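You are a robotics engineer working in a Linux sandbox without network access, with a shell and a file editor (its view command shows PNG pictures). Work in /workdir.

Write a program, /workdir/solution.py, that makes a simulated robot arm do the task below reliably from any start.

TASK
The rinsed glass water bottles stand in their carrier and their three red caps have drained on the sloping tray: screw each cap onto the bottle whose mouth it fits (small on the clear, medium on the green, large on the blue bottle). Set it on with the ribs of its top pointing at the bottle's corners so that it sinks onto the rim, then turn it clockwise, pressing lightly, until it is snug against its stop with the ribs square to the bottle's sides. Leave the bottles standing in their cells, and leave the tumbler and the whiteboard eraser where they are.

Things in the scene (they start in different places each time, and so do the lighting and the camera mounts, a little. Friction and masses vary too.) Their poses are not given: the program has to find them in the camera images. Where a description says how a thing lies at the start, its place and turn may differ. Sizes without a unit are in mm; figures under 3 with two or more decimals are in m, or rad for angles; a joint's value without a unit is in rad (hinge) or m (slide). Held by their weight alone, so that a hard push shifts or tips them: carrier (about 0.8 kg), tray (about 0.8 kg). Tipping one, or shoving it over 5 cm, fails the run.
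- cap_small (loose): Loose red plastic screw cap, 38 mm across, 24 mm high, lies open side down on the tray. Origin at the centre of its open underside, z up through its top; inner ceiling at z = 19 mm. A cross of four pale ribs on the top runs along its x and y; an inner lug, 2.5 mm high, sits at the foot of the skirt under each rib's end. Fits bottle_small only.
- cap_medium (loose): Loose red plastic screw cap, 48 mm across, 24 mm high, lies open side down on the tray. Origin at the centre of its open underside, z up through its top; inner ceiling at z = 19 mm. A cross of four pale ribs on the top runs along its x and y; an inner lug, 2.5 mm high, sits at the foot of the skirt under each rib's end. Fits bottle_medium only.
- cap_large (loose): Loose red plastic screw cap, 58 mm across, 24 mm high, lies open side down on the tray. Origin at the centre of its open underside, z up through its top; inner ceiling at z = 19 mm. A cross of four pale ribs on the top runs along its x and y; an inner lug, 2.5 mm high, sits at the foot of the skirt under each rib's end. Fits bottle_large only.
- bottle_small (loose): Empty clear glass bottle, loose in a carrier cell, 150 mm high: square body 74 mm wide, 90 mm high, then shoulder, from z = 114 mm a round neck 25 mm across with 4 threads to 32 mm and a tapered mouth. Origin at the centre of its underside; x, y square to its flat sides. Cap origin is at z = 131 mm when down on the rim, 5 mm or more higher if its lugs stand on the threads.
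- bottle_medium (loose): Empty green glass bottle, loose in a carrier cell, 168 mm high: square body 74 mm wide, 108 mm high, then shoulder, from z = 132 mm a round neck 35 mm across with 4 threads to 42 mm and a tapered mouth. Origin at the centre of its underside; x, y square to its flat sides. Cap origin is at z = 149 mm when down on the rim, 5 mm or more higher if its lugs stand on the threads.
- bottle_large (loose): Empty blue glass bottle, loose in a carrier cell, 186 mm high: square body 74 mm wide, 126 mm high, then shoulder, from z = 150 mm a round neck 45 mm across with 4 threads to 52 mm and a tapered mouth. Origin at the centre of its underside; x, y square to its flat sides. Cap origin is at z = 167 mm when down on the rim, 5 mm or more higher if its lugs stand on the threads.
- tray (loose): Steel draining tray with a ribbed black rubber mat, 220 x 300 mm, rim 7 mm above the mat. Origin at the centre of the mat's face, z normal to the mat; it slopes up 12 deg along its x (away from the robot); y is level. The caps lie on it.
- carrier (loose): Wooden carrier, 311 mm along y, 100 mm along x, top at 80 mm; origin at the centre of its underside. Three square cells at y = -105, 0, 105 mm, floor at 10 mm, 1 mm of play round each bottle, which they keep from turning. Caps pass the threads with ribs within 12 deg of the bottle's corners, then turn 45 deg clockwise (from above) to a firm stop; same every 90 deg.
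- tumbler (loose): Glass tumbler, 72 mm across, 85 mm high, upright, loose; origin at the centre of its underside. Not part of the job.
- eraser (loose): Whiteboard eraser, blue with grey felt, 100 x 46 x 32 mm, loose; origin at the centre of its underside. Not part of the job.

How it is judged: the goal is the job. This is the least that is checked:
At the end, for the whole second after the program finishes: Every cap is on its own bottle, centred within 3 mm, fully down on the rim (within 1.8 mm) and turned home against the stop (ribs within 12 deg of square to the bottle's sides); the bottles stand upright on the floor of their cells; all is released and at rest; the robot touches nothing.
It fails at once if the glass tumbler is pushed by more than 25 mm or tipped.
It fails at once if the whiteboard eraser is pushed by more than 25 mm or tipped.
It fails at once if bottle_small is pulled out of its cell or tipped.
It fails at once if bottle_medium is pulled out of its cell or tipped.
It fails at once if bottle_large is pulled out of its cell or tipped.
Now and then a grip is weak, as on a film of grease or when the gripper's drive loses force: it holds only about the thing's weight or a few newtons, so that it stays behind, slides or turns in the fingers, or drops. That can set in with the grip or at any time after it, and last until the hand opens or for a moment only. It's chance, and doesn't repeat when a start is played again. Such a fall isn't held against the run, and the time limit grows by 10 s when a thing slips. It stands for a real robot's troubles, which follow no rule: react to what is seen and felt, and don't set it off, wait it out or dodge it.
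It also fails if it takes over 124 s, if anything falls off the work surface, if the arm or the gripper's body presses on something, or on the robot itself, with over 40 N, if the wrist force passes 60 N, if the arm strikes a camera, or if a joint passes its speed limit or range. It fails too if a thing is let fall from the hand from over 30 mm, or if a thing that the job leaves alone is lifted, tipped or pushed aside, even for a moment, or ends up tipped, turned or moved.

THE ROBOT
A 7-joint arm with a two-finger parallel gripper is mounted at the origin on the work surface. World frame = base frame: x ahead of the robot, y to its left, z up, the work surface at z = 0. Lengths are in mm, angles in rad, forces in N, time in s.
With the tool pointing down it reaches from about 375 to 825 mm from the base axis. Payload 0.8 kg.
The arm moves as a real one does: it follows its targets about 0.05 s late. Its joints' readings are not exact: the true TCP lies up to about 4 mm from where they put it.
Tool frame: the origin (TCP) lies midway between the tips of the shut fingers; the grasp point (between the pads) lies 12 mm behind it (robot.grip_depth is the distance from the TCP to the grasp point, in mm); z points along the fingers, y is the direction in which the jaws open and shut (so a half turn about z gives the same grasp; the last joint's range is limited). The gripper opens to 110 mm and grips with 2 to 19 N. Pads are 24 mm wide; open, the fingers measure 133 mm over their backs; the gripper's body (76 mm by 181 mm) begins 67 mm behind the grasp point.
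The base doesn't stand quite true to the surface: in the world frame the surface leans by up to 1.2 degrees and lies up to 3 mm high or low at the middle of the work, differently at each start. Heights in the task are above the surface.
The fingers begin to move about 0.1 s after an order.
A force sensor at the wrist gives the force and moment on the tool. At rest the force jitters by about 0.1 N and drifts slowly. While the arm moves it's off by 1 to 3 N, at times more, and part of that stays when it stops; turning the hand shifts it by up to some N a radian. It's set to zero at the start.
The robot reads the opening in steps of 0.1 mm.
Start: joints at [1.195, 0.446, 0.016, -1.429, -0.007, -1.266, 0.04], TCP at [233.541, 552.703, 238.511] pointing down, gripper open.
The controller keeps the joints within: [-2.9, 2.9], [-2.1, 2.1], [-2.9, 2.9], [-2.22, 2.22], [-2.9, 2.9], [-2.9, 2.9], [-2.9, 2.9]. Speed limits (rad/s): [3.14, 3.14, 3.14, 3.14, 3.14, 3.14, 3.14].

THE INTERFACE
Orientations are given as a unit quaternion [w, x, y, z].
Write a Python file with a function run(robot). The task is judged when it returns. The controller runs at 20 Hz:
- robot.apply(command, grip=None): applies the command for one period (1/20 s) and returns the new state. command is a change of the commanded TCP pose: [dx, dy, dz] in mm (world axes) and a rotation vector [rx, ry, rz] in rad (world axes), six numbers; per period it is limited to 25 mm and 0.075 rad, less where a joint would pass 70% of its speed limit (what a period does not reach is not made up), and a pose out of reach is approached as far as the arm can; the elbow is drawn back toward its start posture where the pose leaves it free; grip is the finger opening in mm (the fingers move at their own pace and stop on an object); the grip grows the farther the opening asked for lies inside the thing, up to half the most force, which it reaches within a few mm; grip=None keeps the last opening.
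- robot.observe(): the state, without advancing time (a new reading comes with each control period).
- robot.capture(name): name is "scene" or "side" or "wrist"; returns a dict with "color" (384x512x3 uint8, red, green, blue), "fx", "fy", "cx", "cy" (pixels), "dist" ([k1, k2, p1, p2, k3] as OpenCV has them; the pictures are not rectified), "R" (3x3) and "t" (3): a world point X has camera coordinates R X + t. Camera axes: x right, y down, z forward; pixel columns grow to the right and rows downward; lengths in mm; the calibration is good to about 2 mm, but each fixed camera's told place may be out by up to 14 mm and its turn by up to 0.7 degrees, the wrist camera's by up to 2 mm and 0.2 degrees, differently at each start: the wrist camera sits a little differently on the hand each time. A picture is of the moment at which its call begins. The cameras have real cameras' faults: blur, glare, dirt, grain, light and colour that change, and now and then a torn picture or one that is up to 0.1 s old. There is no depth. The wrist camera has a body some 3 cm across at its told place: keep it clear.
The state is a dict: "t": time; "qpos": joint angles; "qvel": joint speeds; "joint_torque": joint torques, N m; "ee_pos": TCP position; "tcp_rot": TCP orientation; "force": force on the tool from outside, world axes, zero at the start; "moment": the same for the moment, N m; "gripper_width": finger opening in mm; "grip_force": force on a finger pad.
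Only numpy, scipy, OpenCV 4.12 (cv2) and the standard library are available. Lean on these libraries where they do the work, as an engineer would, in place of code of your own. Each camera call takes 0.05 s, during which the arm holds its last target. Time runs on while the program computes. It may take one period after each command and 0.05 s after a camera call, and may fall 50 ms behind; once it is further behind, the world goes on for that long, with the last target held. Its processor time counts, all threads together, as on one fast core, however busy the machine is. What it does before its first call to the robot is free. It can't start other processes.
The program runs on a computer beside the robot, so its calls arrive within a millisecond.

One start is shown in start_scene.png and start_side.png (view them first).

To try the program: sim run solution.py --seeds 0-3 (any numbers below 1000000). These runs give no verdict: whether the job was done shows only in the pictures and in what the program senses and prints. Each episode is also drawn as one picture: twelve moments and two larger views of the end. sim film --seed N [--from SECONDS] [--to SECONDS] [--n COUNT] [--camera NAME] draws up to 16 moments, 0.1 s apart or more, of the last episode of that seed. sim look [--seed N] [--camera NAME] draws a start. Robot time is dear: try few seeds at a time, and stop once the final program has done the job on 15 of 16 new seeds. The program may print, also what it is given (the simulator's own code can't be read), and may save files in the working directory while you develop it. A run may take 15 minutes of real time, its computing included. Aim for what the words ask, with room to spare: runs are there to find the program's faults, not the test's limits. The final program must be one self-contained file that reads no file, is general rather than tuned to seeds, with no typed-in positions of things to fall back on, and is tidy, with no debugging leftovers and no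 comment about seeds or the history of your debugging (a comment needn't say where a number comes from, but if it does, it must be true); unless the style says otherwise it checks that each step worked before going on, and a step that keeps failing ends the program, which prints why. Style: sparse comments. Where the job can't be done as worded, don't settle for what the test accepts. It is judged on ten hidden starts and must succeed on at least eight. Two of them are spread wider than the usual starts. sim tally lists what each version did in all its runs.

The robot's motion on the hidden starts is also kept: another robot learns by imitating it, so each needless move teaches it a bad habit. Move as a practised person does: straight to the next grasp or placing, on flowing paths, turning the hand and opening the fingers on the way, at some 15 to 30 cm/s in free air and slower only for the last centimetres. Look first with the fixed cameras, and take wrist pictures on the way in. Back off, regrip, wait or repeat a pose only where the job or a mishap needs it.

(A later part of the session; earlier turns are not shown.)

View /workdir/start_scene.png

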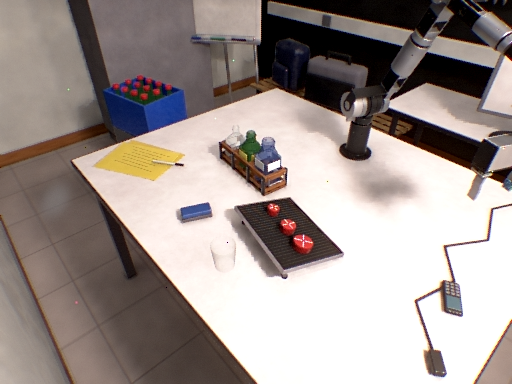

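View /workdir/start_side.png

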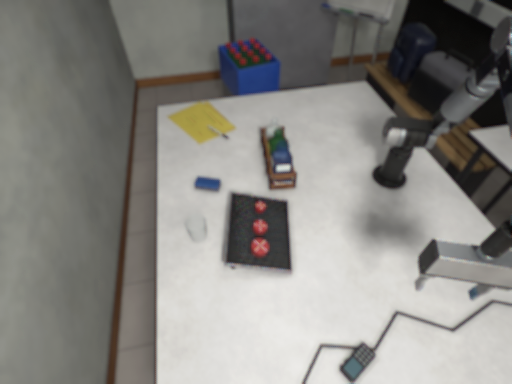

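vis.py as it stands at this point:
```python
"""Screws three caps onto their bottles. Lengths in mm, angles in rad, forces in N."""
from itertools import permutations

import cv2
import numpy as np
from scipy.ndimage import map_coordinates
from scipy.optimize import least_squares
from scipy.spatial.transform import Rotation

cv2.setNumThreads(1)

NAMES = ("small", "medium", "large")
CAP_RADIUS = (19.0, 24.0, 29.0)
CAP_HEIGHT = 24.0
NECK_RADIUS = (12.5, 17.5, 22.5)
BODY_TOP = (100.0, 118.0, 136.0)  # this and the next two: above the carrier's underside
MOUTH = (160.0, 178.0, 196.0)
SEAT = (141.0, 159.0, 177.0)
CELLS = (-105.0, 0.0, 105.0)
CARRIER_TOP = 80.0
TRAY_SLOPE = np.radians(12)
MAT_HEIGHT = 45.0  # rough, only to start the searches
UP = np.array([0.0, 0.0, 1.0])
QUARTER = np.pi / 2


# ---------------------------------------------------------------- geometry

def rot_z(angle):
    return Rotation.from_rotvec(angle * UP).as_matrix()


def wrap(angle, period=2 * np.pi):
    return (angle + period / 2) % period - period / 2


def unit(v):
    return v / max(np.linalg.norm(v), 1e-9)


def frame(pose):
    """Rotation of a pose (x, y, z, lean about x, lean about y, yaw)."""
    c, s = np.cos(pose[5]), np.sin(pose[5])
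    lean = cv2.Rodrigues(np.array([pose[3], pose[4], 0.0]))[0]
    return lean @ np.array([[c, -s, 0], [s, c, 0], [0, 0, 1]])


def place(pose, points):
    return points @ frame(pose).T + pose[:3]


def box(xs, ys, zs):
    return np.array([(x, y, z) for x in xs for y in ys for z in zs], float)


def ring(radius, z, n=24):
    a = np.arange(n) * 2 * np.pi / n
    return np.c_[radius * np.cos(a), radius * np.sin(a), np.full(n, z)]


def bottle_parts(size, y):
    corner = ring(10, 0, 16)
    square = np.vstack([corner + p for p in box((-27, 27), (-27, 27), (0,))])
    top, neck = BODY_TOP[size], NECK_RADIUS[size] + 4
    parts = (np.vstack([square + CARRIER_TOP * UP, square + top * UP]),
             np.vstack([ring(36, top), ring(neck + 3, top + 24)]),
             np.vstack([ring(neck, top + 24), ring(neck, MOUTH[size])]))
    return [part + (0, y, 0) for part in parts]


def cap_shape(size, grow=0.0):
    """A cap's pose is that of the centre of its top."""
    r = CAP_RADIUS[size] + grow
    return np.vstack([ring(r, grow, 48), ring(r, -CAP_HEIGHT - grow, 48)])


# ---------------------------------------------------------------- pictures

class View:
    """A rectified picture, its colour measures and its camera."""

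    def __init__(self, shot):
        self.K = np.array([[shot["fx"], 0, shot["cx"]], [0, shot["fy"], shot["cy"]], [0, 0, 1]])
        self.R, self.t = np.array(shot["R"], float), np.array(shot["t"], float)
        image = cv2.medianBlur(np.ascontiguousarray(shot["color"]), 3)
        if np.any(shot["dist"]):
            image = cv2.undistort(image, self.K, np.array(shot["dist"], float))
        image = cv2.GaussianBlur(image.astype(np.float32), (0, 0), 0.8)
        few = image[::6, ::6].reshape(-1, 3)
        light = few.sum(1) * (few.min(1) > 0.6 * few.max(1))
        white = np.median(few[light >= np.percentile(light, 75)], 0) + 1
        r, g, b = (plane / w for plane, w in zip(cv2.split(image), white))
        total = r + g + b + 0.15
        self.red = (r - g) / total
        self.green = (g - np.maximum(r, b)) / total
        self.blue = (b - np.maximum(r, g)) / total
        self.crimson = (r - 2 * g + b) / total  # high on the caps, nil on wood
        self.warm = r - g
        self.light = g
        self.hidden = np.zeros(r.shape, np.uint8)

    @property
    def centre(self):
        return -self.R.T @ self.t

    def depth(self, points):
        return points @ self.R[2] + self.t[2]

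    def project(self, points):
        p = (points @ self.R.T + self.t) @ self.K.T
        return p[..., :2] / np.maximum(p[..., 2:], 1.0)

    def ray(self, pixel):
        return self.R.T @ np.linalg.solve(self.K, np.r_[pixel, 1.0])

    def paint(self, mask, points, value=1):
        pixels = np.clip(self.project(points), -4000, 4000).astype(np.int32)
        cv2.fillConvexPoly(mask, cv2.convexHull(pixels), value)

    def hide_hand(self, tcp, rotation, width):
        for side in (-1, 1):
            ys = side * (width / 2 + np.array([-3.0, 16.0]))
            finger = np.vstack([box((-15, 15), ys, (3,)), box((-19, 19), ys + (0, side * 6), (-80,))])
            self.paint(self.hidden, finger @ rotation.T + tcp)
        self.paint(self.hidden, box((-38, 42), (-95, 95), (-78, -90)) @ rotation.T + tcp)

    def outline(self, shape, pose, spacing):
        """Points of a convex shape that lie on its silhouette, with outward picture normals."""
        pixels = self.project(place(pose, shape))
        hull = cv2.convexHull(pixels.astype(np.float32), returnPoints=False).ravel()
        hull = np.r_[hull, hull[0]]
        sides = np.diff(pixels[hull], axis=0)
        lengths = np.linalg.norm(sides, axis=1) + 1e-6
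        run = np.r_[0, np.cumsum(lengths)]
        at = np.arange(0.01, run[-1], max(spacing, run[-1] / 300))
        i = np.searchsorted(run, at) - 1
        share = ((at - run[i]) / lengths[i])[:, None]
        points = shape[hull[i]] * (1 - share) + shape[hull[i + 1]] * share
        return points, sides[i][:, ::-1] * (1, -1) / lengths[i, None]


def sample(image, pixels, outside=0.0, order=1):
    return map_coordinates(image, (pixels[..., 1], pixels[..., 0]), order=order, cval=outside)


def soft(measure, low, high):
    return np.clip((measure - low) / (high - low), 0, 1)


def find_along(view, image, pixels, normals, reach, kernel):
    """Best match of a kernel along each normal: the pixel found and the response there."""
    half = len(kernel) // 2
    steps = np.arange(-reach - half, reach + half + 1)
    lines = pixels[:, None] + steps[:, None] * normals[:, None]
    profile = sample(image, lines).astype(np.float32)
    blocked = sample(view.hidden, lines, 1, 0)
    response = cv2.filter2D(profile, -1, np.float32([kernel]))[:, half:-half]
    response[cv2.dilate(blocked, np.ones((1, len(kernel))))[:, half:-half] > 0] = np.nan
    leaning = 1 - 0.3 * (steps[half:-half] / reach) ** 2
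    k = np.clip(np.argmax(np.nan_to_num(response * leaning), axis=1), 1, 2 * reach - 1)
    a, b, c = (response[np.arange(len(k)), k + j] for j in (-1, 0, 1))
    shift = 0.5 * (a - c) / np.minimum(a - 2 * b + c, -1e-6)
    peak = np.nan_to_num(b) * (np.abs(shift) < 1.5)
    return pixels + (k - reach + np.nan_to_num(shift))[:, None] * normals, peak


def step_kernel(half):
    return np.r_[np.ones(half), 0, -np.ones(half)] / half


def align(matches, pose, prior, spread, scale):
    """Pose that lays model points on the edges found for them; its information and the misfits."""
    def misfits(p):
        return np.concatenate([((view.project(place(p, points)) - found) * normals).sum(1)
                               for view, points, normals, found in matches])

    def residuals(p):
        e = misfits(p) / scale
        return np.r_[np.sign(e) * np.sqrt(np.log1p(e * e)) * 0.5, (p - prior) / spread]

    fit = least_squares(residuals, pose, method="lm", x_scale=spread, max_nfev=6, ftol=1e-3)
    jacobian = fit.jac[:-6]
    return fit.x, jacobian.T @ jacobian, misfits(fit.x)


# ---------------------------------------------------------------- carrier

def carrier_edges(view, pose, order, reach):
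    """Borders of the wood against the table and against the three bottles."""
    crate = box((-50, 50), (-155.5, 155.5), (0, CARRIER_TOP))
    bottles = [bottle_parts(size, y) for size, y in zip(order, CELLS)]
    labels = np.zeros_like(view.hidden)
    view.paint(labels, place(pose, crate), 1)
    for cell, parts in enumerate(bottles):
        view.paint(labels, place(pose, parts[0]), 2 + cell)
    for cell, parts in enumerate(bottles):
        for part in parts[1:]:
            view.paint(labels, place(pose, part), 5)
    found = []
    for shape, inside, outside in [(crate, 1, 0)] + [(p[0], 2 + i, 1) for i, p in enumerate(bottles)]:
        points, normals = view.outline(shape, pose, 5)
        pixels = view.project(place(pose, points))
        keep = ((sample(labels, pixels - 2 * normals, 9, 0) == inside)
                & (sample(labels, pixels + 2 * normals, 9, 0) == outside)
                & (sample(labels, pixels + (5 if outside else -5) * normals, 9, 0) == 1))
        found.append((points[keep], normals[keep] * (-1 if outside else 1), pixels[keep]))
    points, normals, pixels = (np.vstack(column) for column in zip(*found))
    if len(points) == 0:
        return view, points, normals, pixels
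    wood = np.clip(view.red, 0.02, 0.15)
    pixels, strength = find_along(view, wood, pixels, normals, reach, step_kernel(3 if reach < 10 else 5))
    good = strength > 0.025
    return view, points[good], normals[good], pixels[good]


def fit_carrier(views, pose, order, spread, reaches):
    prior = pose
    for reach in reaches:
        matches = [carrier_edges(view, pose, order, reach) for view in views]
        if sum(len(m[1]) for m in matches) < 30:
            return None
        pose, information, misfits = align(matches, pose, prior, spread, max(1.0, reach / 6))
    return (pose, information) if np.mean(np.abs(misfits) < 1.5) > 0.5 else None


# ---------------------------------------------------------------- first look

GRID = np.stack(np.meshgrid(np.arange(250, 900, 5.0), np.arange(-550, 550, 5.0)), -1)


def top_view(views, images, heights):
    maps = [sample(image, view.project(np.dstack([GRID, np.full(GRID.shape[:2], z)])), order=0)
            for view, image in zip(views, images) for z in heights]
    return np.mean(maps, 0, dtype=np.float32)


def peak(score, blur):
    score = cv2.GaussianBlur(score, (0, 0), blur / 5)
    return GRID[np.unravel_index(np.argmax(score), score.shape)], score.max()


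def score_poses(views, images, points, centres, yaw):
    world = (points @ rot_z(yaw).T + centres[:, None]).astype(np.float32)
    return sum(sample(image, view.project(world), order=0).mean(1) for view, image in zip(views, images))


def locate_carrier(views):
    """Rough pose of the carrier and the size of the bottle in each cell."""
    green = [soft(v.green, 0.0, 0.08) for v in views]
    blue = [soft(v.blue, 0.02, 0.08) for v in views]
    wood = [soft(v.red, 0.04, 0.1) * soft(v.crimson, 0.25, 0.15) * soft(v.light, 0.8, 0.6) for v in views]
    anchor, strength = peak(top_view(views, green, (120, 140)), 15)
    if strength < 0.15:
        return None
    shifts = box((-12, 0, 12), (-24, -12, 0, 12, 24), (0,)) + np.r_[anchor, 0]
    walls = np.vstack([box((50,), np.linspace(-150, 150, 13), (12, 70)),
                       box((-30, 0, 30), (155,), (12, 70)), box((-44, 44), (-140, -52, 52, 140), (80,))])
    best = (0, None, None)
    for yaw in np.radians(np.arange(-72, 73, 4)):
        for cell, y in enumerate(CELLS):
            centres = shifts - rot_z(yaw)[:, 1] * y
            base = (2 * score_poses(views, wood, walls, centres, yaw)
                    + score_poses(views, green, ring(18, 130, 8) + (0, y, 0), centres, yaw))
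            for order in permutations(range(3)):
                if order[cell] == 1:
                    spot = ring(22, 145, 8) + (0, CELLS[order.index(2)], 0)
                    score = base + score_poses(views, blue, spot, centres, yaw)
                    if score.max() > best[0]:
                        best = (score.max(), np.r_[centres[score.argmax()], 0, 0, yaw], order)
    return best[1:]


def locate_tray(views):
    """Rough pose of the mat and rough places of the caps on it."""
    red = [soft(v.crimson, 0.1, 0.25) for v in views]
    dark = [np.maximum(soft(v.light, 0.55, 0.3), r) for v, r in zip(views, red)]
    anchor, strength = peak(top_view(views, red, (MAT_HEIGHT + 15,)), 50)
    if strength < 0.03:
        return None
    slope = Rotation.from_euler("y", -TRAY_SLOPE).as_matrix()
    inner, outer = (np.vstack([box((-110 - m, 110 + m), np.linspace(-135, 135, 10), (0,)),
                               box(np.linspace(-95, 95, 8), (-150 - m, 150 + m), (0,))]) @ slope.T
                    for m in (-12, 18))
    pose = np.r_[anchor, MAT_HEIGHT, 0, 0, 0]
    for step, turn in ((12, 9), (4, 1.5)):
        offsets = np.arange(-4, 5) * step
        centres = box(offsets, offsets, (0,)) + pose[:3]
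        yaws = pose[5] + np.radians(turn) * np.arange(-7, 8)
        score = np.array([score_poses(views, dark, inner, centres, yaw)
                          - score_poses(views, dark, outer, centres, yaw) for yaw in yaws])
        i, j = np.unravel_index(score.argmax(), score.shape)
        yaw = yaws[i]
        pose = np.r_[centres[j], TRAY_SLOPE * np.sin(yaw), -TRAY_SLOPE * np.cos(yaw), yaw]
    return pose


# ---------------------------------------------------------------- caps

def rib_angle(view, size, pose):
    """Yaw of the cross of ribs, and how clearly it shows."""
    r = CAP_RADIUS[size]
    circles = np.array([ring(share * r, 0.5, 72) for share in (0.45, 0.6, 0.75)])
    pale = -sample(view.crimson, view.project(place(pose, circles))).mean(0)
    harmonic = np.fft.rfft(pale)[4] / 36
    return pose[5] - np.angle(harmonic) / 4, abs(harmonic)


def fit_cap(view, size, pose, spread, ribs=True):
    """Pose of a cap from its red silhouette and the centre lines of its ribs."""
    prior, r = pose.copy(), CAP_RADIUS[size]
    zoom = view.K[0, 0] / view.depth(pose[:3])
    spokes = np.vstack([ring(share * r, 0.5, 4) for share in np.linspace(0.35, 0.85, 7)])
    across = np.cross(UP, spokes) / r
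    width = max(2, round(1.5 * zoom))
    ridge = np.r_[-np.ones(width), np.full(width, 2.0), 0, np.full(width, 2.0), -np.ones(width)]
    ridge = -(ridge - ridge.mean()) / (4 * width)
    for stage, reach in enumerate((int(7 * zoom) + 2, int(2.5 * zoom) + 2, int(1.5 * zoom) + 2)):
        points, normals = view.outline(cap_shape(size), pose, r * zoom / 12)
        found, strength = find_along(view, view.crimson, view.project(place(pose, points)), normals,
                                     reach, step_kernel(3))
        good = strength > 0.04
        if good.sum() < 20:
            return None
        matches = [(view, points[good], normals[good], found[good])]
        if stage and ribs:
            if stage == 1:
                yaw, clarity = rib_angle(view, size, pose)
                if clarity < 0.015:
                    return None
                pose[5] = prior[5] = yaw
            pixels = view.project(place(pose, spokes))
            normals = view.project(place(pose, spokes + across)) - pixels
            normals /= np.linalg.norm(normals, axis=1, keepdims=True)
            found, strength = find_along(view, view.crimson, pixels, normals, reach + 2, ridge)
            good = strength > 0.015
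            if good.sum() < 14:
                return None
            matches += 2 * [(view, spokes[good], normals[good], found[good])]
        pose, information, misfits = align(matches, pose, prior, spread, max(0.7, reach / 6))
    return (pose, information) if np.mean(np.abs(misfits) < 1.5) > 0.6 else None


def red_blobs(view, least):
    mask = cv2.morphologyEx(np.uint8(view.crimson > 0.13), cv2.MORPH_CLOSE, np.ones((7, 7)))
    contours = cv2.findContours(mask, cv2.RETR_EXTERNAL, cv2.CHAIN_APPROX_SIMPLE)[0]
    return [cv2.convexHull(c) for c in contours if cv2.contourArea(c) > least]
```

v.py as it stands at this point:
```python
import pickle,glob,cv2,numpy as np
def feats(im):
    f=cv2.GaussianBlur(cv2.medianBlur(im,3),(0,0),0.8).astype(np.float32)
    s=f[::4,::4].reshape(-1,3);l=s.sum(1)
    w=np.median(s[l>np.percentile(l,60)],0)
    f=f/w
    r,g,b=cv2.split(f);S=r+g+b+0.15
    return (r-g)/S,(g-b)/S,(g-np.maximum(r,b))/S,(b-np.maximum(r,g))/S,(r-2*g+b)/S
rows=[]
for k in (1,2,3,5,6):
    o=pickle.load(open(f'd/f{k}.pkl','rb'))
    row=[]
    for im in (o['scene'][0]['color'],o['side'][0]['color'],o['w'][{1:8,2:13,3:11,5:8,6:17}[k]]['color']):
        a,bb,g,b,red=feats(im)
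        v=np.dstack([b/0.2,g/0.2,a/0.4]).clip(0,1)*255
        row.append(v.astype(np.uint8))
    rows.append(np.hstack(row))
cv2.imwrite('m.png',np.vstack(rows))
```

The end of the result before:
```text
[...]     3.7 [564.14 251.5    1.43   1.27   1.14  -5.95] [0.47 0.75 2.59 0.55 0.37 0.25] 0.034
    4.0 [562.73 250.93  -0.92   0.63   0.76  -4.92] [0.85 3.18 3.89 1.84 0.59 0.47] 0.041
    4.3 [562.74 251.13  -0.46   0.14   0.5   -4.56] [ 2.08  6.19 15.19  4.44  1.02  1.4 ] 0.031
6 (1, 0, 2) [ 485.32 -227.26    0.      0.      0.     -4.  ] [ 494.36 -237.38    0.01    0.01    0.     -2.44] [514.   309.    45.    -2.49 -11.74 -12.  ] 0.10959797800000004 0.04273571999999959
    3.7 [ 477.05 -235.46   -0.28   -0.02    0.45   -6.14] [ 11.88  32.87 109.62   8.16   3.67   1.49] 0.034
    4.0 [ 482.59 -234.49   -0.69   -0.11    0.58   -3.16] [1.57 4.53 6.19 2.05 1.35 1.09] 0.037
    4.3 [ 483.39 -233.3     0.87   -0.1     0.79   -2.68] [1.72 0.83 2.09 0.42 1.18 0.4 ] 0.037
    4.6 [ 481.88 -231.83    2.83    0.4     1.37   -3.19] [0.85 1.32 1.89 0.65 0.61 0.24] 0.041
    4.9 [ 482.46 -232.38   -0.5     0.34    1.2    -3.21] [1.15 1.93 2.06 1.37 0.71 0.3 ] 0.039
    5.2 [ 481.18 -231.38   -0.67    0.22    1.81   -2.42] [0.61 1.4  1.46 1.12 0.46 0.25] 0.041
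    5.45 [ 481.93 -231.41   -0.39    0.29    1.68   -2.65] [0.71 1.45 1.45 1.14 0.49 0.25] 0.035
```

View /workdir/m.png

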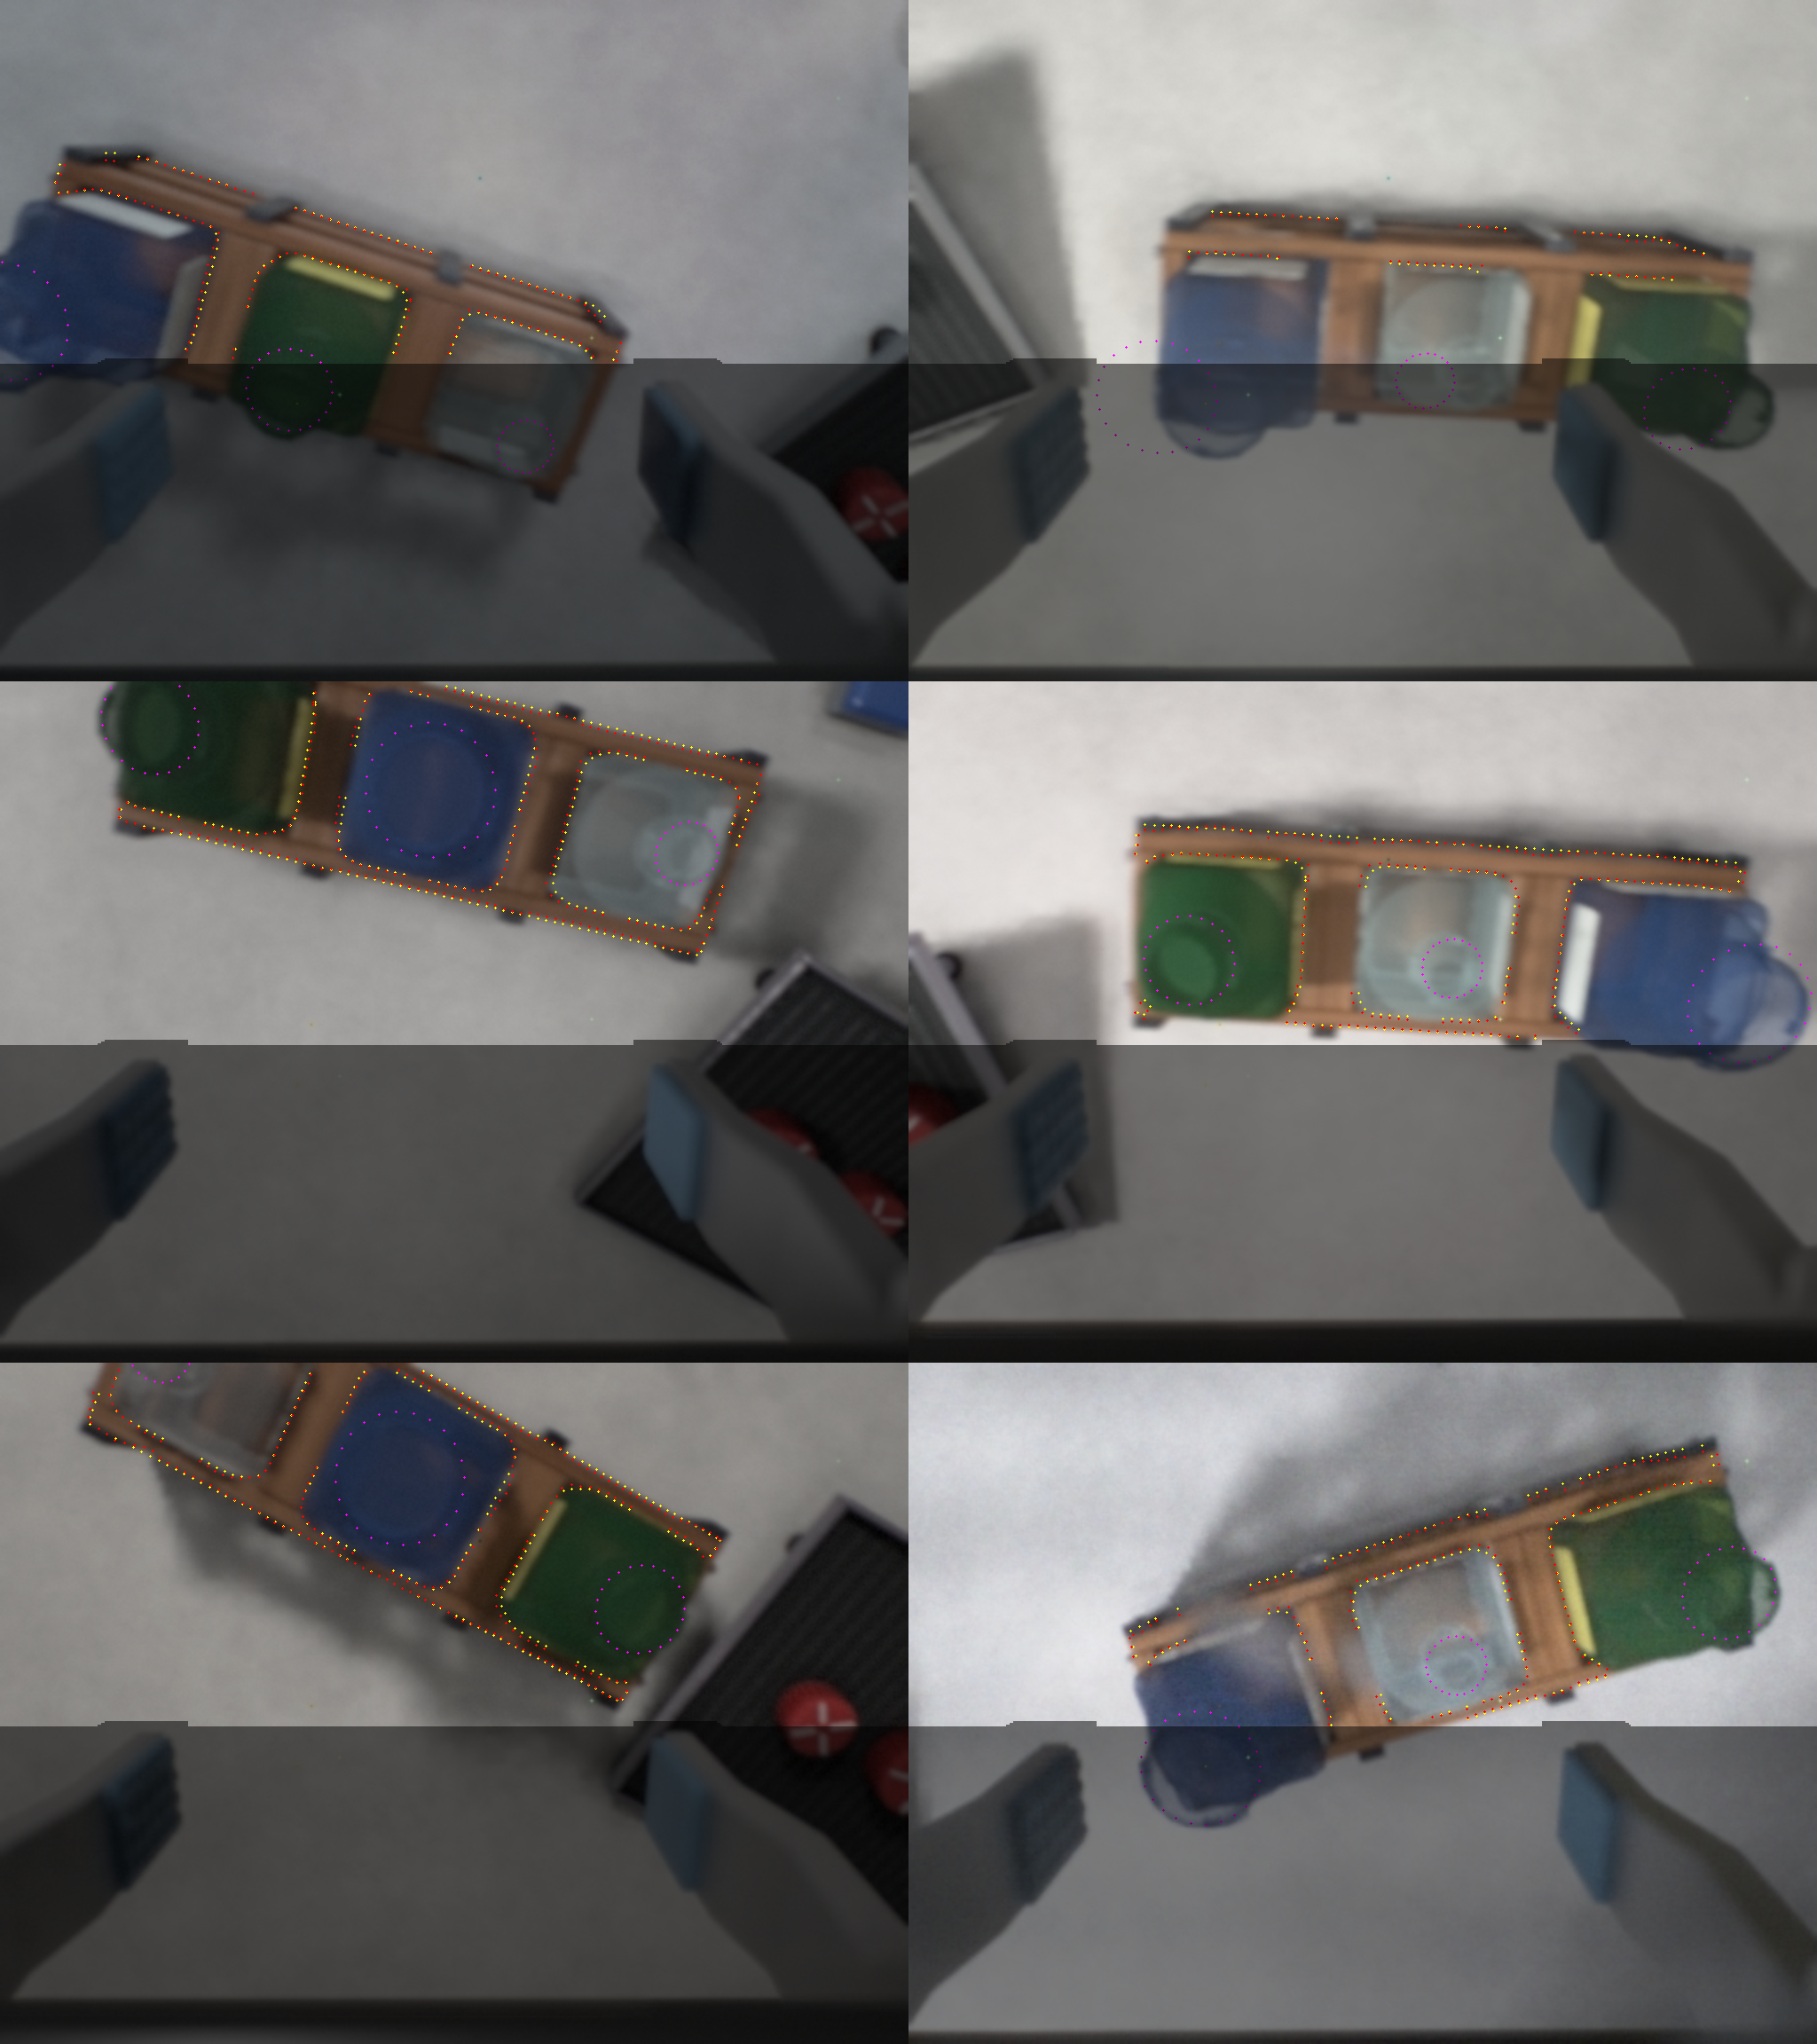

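```bash
cd /workdir; python3 - <<'E'
s=open('vis.py').read()
s=s.replace("""        self.paint(self.hidden, box((-38, 42), (-95, 95), (-78, -90)) @ rotation.T + tcp)
""","""        self.hidden[-36:] = 1  # the gripper's body
""")
open('vis.py','w').write(s)
E
cat > t2.py <<'E'
import pickle,time,sys
from vis import *
np.set_printoptions(precision=2,suppress=True,linewidth=170)
def rotm(s): q=s['tcp_rot'];return Rotation.from_quat([q[1],q[2],q[3],q[0]]).as_matrix()
D=lambda p:np.r_[p[:3],np.degrees(p[3:])]
for k in range(1,7):
    o=pickle.load(open(f'd/f{k}.pkl','rb'))
    vs=[View(o['scene'][0]),View(o['side'][0])]
    tray=locate_tray(vs);n=frame(tray)[:,2];print(k,D(tray));res=[]
    for w in o['w']:
        v=View(w);s=w['s'];v.hide_hand(s['ee_pos'],rotm(s),s['gripper_width'])
        for h in red_blobs(v,300):
            t=time.process_time()
            c,(a,b),_=cv2.minAreaRect(h);d=v.ray(c)
            p=v.centre+d*((tray[:3]-v.centre)@n+12)/(d@n)
            r=min(a,b)/2*v.depth(p)/v.K[0,0]
            sz=int(np.argmin(abs(np.array(CAP_RADIUS)-r)))
            f=fit_cap(v,sz,np.r_[p+12*n,tray[3:]],np.array([15,15,10,.02,.02,1]))
            if f: 
                q=D(f[0]);q[5]%=90
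                res.append((sz,round(s['t'],2),round(r,1),q,(f[0][:3]-tray[:3])@frame(tray),round(time.process_time()-t,3)))
    for r in sorted(res,key=lambda r:r[:2]): print('  ',*r)
E
python3 t2.py
```

```text
1 [ 479.   -109.     45.     -2.49  -11.74  -12.  ]
   0 4.0 21.2 [476.97 -45.7   76.77  -3.   -10.67  68.46] [-8.2  61.49 34.23] 0.024
   0 4.3 21.1 [476.55 -48.05  76.43  -2.1  -10.8   68.33] [-8.2  59.11 33.88] 0.021
   0 4.6 21.2 [475.12 -49.4   73.39  -1.78 -10.97  68.76] [-9.93 57.49 31.14] 0.019
   0 4.9 21.3 [473.56 -48.82  69.23  -1.6  -11.15  68.46] [-12.41  57.73  27.41] 0.022
   0 5.45 21.4 [473.19 -49.08  68.24  -1.61 -11.46  68.7 ] [-12.91  57.4   26.5 ] 0.023
   1 4.9 26.2 [ 446.83 -203.45   78.59   -2.32  -10.56   65.58] [ -4.59 -99.08  35.31] 0.019
   1 5.2 26.1 [ 446.36 -204.32   78.41   -2.19  -10.59   65.82] [  -4.9  -100.02   35.19] 0.023
   1 5.45 26.2 [ 446.75 -204.43   79.07   -2.28  -10.67   66.14] [  -4.37 -100.05   35.76] 0.022
   2 4.3 31.7 [ 461.46 -126.8    76.67   -2.53  -10.88   86.83] [ -6.58 -21.06  33.77] 0.02
   2 4.6 26.8 [ 426.83 -210.25   25.65   -2.65  -11.26   65.29] [ -33.34 -109.88  -12.7 ] 0.023
   2 4.6 31.5 [ 461.08 -129.2    77.06   -2.28  -10.76   86.74] [ -6.37 -23.48  34.14] 0.022
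   2 4.9 31.0 [ 459.46 -130.19   73.82   -1.86  -10.97   86.9 ] [ -8.39 -24.79  31.25] 0.02
   2 5.2 31.0 [ 459.67 -131.14   75.37   -1.65  -11.17   86.97] [ -7.67 -25.68  32.68] 0.023
   2 5.45 31.1 [ 459.4  -131.13   74.74   -1.95  -10.88   87.31] [ -8.07 -25.72  32.12] 0.023
2 [551.   332.    45.     3.11 -11.59  15.  ]
   0 1.65 20.2 [545.   236.35  75.31   2.51 -11.39  73.53] [-23.58 -90.84  36.  ] 0.025
   0 1.95 20.5 [545.47 234.3   78.24   2.97 -10.53  73.5 ] [-23.05 -92.94  38.88] 0.026
   0 2.25 19.5 [545.68 232.9   76.26   3.29 -11.01  73.86] [-23.61 -94.35  36.98] 0.028
   0 2.55 20.1 [544.5  234.22  66.     3.75 -10.57  74.47] [-26.53 -92.77  27.1 ] 0.029
   0 2.8 19.9 [544.23 235.    65.97   3.63 -10.35  74.69] [-26.59 -91.94  27.09] 0.026
   0 3.1 19.8 [544.88 233.7   66.9    3.76 -10.75  74.28] [-26.12 -93.36  27.95] 0.028
   0 3.4 19.6 [545.75 231.64  71.02   3.7  -11.38  73.88] [-24.96 -95.58  31.91] 0.026
   0 3.7 20.1 [545.86 229.92  72.21   4.   -10.94  74.05] [-25.05 -97.27  33.14] 0.027
   0 4.0 19.9 [543.76 234.64  61.91   3.63 -11.01  73.37] [-27.97 -92.17  23.24] 0.025
   1 1.35 21.6 [553.78 215.84  32.86   3.13 -11.91  74.03] [ -29.31 -112.92   -6.18] 0.024
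   1 1.35 26.3 [523.87 319.17  82.07   2.73 -10.86  51.8 ] [-21.17  -5.37  42.39] 0.024
   1 1.65 26.0 [525.98 315.01  81.02   2.57 -11.1   51.9 ] [-20.45  -9.94  41.17] 0.025
   1 1.95 26.0 [527.23 311.98  85.44   3.1  -11.5   52.12] [-19.12 -13.19  45.41] 0.024
   1 2.25 25.3 [526.61 311.74  76.22   3.56 -11.76  52.51] [-21.68 -13.25  36.53] 0.024
   1 2.55 24.9 [525.5  313.55  72.1    3.56 -11.63  53.12] [-23.13 -11.22  32.62] 0.027
   1 2.8 24.9 [525.14 314.37  72.48   3.75 -11.71  53.46] [-23.18 -10.34  33.02] 0.026
   1 3.1 24.9 [525.59 313.49  70.95   3.78 -11.36  53.12] [-23.3  -11.3   31.48] 0.028
   1 3.1 24.4 [507.91 389.67  83.75   2.34 -11.76  46.73] [-18.05  66.86  43.45] 0.023
   1 3.4 25.7 [526.93 309.78  75.89   3.98 -11.38  52.73] [-21.94 -15.24  36.24] 0.025
   2 1.05 31.2 [501.78 403.7   83.24   3.3  -11.47  47.11] [-20.4   81.99  43.43] 0.026
   2 1.65 30.8 [507.24 395.03  84.34   2.82 -11.39  46.38] [-17.21  72.21  43.88] 0.024
   2 1.95 29.7 [506.8  395.21  72.67   2.98 -11.32  46.78] [-20.    72.49  32.54] 0.026
   2 2.25 29.4 [505.63 396.34  70.95   3.13 -11.48  47.29] [-21.18  73.89  31.03] 0.029
   2 2.55 29.7 [504.35 398.35  69.47   3.34 -12.    47.74] [-22.19  76.16  29.73] 0.027
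   2 2.8 28.7 [501.95 404.01  60.76   3.65 -11.44  48.2 ] [-24.84  82.26  21.39] 0.027
3 [ 437.   -158.     45.     -3.71  -11.41  -18.  ]
   0 4.6 21.4 [ 419.61 -169.46   63.85   -2.94  -10.78   13.96] [ -8.79 -16.27  21.14] 0.025
   0 4.9 20.9 [ 418.86 -170.76   63.57   -3.32  -10.67   14.41] [ -9.16 -17.74  20.93] 0.023
   0 5.2 20.8 [ 418.82 -171.63   64.66   -3.33  -10.74   14.53] [ -8.71 -18.58  21.95] 0.023
   0 5.45 20.9 [ 418.16 -171.55   63.04   -3.41  -10.71   14.57] [ -9.68 -18.71  20.5 ] 0.022
   1 4.0 23.1 [439.65 -94.05  63.46  -3.64 -11.25  54.13] [-13.03  61.64  21.64] 0.02
   1 4.3 26.1 [440.16 -95.73  64.09  -3.38 -11.18  57.  ] [-11.91  60.2   22.05] 0.024
   1 4.6 25.6 [438.95 -96.74  62.1   -3.2  -11.24  57.13] [-13.15  58.87  20.27] 0.021
   1 4.9 25.2 [438.4  -97.44  61.85  -3.05 -11.15  57.58] [-13.5   58.03  20.09] 0.02
   1 5.2 24.7 [438.15 -98.05  61.76  -2.88 -11.19  57.57] [-13.57  57.37  20.02] 0.021
   1 5.45 24.7 [437.29 -97.44  59.47  -2.98 -10.94  57.8 ] [-15.03  57.68  17.99] 0.023
   2 5.2 29.3 [ 394.18 -256.49   63.69   -3.85  -11.35   46.08] [  -6.18 -106.9    20.42] 0.024
   2 5.45 28.5 [ 394.45 -256.61   64.42   -3.55  -11.23   46.57] [  -5.74 -106.93   21.08] 0.022
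4 [420.   299.    45.     2.19 -11.8   10.5 ]
   0 1.95 21.2 [429.46 314.6   72.36   2.21 -10.5    5.43] [17.57 13.62 24.24] 0.019
   0 2.25 21.4 [428.87 313.91  70.31   2.45 -10.58   5.94] [16.45 13.04 22.38] 0.02
   0 3.1 21.2 [428.4  313.64  69.35   2.33 -10.78   6.41] [15.76 12.87 21.55] 0.02
   1 0.45 26.0 [414.93 399.56  66.84   1.64 -11.86   0.6 ] [17.59 99.8  18.59] 0.02
   1 1.35 21.6 [427.36 309.3   45.6    2.59 -12.63   6.41] [ 9.04  8.79 -1.31] 0.024
   1 1.35 26.4 [417.83 398.05  84.53   1.16 -10.8   89.73] [23.78 97.78 35.35] 0.023
   1 1.65 21.7 [426.07 314.27  55.83   2.61 -11.85   5.98] [10.81 13.91  8.77] 0.024
   1 2.55 23.7 [413.98 394.44  65.84   2.31 -11.14   1.26] [15.56 94.94 17.99] 0.023
   1 2.8 23.2 [412.52 396.33  62.48   2.42 -10.92   1.5 ] [13.79 97.06 14.94] 0.02
   2 1.65 31.5 [444.05 227.05  75.73   1.65 -10.82  37.47] [ 16.7  -75.13  27.87] 0.024
   2 1.95 31.3 [446.61 225.09  81.43   1.55 -11.21  37.53] [ 19.99 -77.53  33.  ] 0.024
   2 2.25 30.9 [447.26 222.13  81.28   1.93 -11.36  37.72] [ 20.05 -80.55  32.82] 0.024
   2 2.25 26.8 [398.25 412.42  23.78   2.13 -11.9   89.84] [ -5.11 115.49 -20.61] 0.023
   2 2.55 30.8 [447.79 220.64  82.19   1.77 -11.64  38.03] [ 20.49 -82.12  33.66] 0.024
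   2 2.8 30.8 [446.73 220.86  79.36   2.02 -11.66  38.16] [ 18.92 -81.71  31.1 ] 0.024
   2 3.1 31.1 [446.9  220.36  79.48   1.94 -11.47  37.93] [ 19.03 -82.22  31.21] 0.025
   2 3.4 31.1 [446.53 219.05  78.02   2.16 -11.32  37.64] [ 18.13 -83.45  29.9 ] 0.021
5 [ 530.   -102.     45.     -1.25  -11.93   -6.  ]
   0 1.95 19.0 [529.24  -8.74  71.68  -2.02 -11.92  34.72] [-4.73 92.67 28.28] 0.022
   0 4.0 21.4 [531.62 -19.58  77.36  -0.78 -11.01  35.41] [-0.13 82.14 33.11] 0.024
   0 4.3 21.4 [531.94 -23.73  81.12  -0.89 -11.39  35.51] [ 1.39 78.04 36.63] 0.023
   0 4.6 21.2 [531.73 -28.47  84.56  -0.66 -11.83  35.66] [ 2.39 73.31 39.94] 0.023
   1 2.55 22.3 [523.52 -83.91  70.88  -1.49 -12.15   1.64] [-2.78 17.31 27.05] 0.017
   1 2.55 22.9 [524.36 -41.2   21.25  -1.37 -11.82  36.1 ] [-16.64  59.87 -20.74] 0.02
   1 2.8 22.3 [523.6  -83.44  72.08  -1.51 -12.1    1.31] [-2.49 17.79 28.22] 0.018
   1 2.8 22.8 [525.13 -37.92  26.96  -1.19 -11.91  36.28] [-15.04  63.22 -15.24] 0.023
   1 3.1 26.4 [523.38 -85.71  68.61  -2.04 -11.84   3.06] [-3.2  15.51 24.82] 0.02
   1 3.1 22.7 [525.34 -35.04  30.68  -0.93 -12.1   36.11] [-14.36  66.1  -11.59] 0.022
   1 3.4 22.5 [523.24 -35.27  24.2   -1.35 -11.87  35.76] [-17.73  65.66 -17.5 ] 0.022
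   1 3.7 21.7 [521.69 -30.13  23.47  -1.51 -11.46  35.58] [-19.91  70.61 -17.78] 0.021
   1 4.3 26.3 [524.32 -94.01  74.74  -0.78 -10.82   2.66] [-0.16  7.35 30.44] 0.019
   1 4.6 26.3 [523.75 -96.86  75.53  -0.48 -10.87   2.96] [-0.26  4.46 31.26] 0.021
   1 4.9 22.1 [525.26 -12.24  41.13  -1.4  -12.35  35.74] [-14.59  88.78  -0.85] 0.021
   1 4.9 26.4 [523.11 -98.77  75.83  -0.31 -10.87   3.47] [-0.62  2.49 31.65] 0.023
   1 5.2 22.2 [526.11 -13.95  47.18  -1.68 -12.13  36.28] [-12.33  87.16   4.85] 0.02
   1 5.45 22.2 [526.3  -15.13  49.48  -1.62 -12.14  36.35] [-11.55  86.     7.03] 0.019
   1 5.45 26.5 [522.31 -97.87  71.45  -0.11 -11.1    3.95] [-2.41  3.3  27.55] 0.023
   2 3.4 28.2 [ 515.65 -116.5    21.39   -0.88  -12.02    3.33] [-17.39 -15.93 -20.44] 0.024
   2 4.0 32.5 [ 515.61 -182.96   68.71   -1.62  -11.93   61.98] [ -0.79 -82.02  24.4 ] 0.025
   2 4.0 26.7 [ 514.01 -103.74   23.89   -1.06  -12.04    3.12] [-19.77  -3.41 -17.38] 0.025
   2 4.3 31.8 [ 516.   -184.83   72.88   -1.16  -11.9    61.93] [  0.65 -83.84  28.37] 0.022
   2 4.6 30.9 [ 515.85 -187.36   75.76   -1.09  -11.79   61.53] [  1.36 -86.37  31.16] 0.023
   2 4.9 31.0 [ 515.13 -189.51   75.6    -0.65  -11.67   61.76] [  0.85 -88.58  31.11] 0.025
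   2 5.2 30.8 [ 514.74 -190.18   74.41   -0.85  -11.54   62.32] [  0.29 -89.29  30.  ] 0.023
   2 5.45 30.4 [ 515.07 -190.05   75.26   -1.06  -11.55   62.52] [  0.77 -89.13  30.78] 0.023
6 [514.   309.    45.    -2.49 -11.74 -12.  ]
   0 1.05 21.5 [506.38 308.08  71.39  -3.34 -11.89   0.83] [-1.62 -2.49 27.32] 0.024
   0 1.35 20.5 [505.57 310.    84.12  -2.92 -11.25   0.51] [-0.13 -0.77 40.03] 0.023
   0 1.65 20.5 [507.35 304.11  73.94  -3.62 -11.05   0.59] [ 0.65 -6.17 29.45] 0.022
   0 1.95 20.7 [506.92 303.1   74.4   -2.47 -10.13  89.32] [ 0.54 -7.24 29.94] 0.022
   0 2.25 20.4 [506.74 303.09  72.06  -2.49 -10.32   0.16] [-0.12 -7.29 27.69] 0.022
   0 2.55 20.3 [506.79 303.08  75.19  -1.89 -10.94   0.82] [ 0.58 -7.29 30.74] 0.024
   0 2.8 20.9 [506.71 303.34  76.38  -2.08 -10.94   1.55] [ 0.7  -7.05 31.93] 0.021
   0 3.1 21.0 [490.92 216.41  88.14  -2.88 -12.33  55.42] [  5.71 -95.37  42.89] 0.019
   0 3.1 20.3 [506.11 304.12  70.42  -1.52 -10.74   0.73] [-1.27 -6.41 26.26] 0.023
   0 3.4 18.1 [506.73 302.18  72.31  -2.01 -10.83   0.58] [ 0.11 -8.18 27.9 ] 0.024
   1 1.35 26.3 [486.8  223.75  76.92  -2.47 -11.58  60.16] [ -2.06 -89.04  33.07] 0.022
   1 1.65 26.1 [486.88 221.37  75.25  -2.71 -10.81  54.9 ] [ -1.84 -91.35  31.32] 0.026
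   1 1.95 25.6 [487.23 218.7   73.68  -2.89 -11.06  55.07] [ -1.28 -93.89  29.59] 0.025
   1 2.25 23.5 [486.5  218.02  70.21  -2.7  -11.28  55.18] [ -2.57 -94.71  26.32] 0.024
   1 2.55 22.1 [486.38 218.01  70.99  -2.17 -11.08  55.4 ] [ -2.52 -94.75  27.1 ] 0.024
   1 2.55 24.2 [524.63 376.08  78.36  -2.96 -11.63  34.16] [ 3.47 67.82 33.36] 0.019
   1 2.8 22.3 [486.92 218.18  73.2   -2.09 -11.23  55.69] [ -1.58 -94.46  29.17] 0.024
   1 3.7 24.9 [488.74 213.47  80.05  -2.09 -11.14  55.  ] [  2.55 -98.69  35.29] 0.025
   2 1.05 33.0 [521.79 384.61  81.15  -2.64 -11.36  33.9 ] [-0.41 75.58 37.04] 0.02
   2 1.35 31.8 [524.94 379.82  82.45  -2.06 -11.69  33.69] [ 3.85 71.55 37.47] 0.027
   2 1.65 30.2 [525.57 376.86  84.85  -2.66 -10.87  33.62] [ 5.56 68.79 39.56] 0.019
   2 1.95 31.4 [526.21 374.8   81.36  -2.2  -10.86  33.48] [ 5.86 66.9  35.93] 0.024
   2 2.25 28.0 [525.54 374.51  79.55  -2.79 -10.57  33.53] [ 4.91 66.47 34.28] 0.023
```

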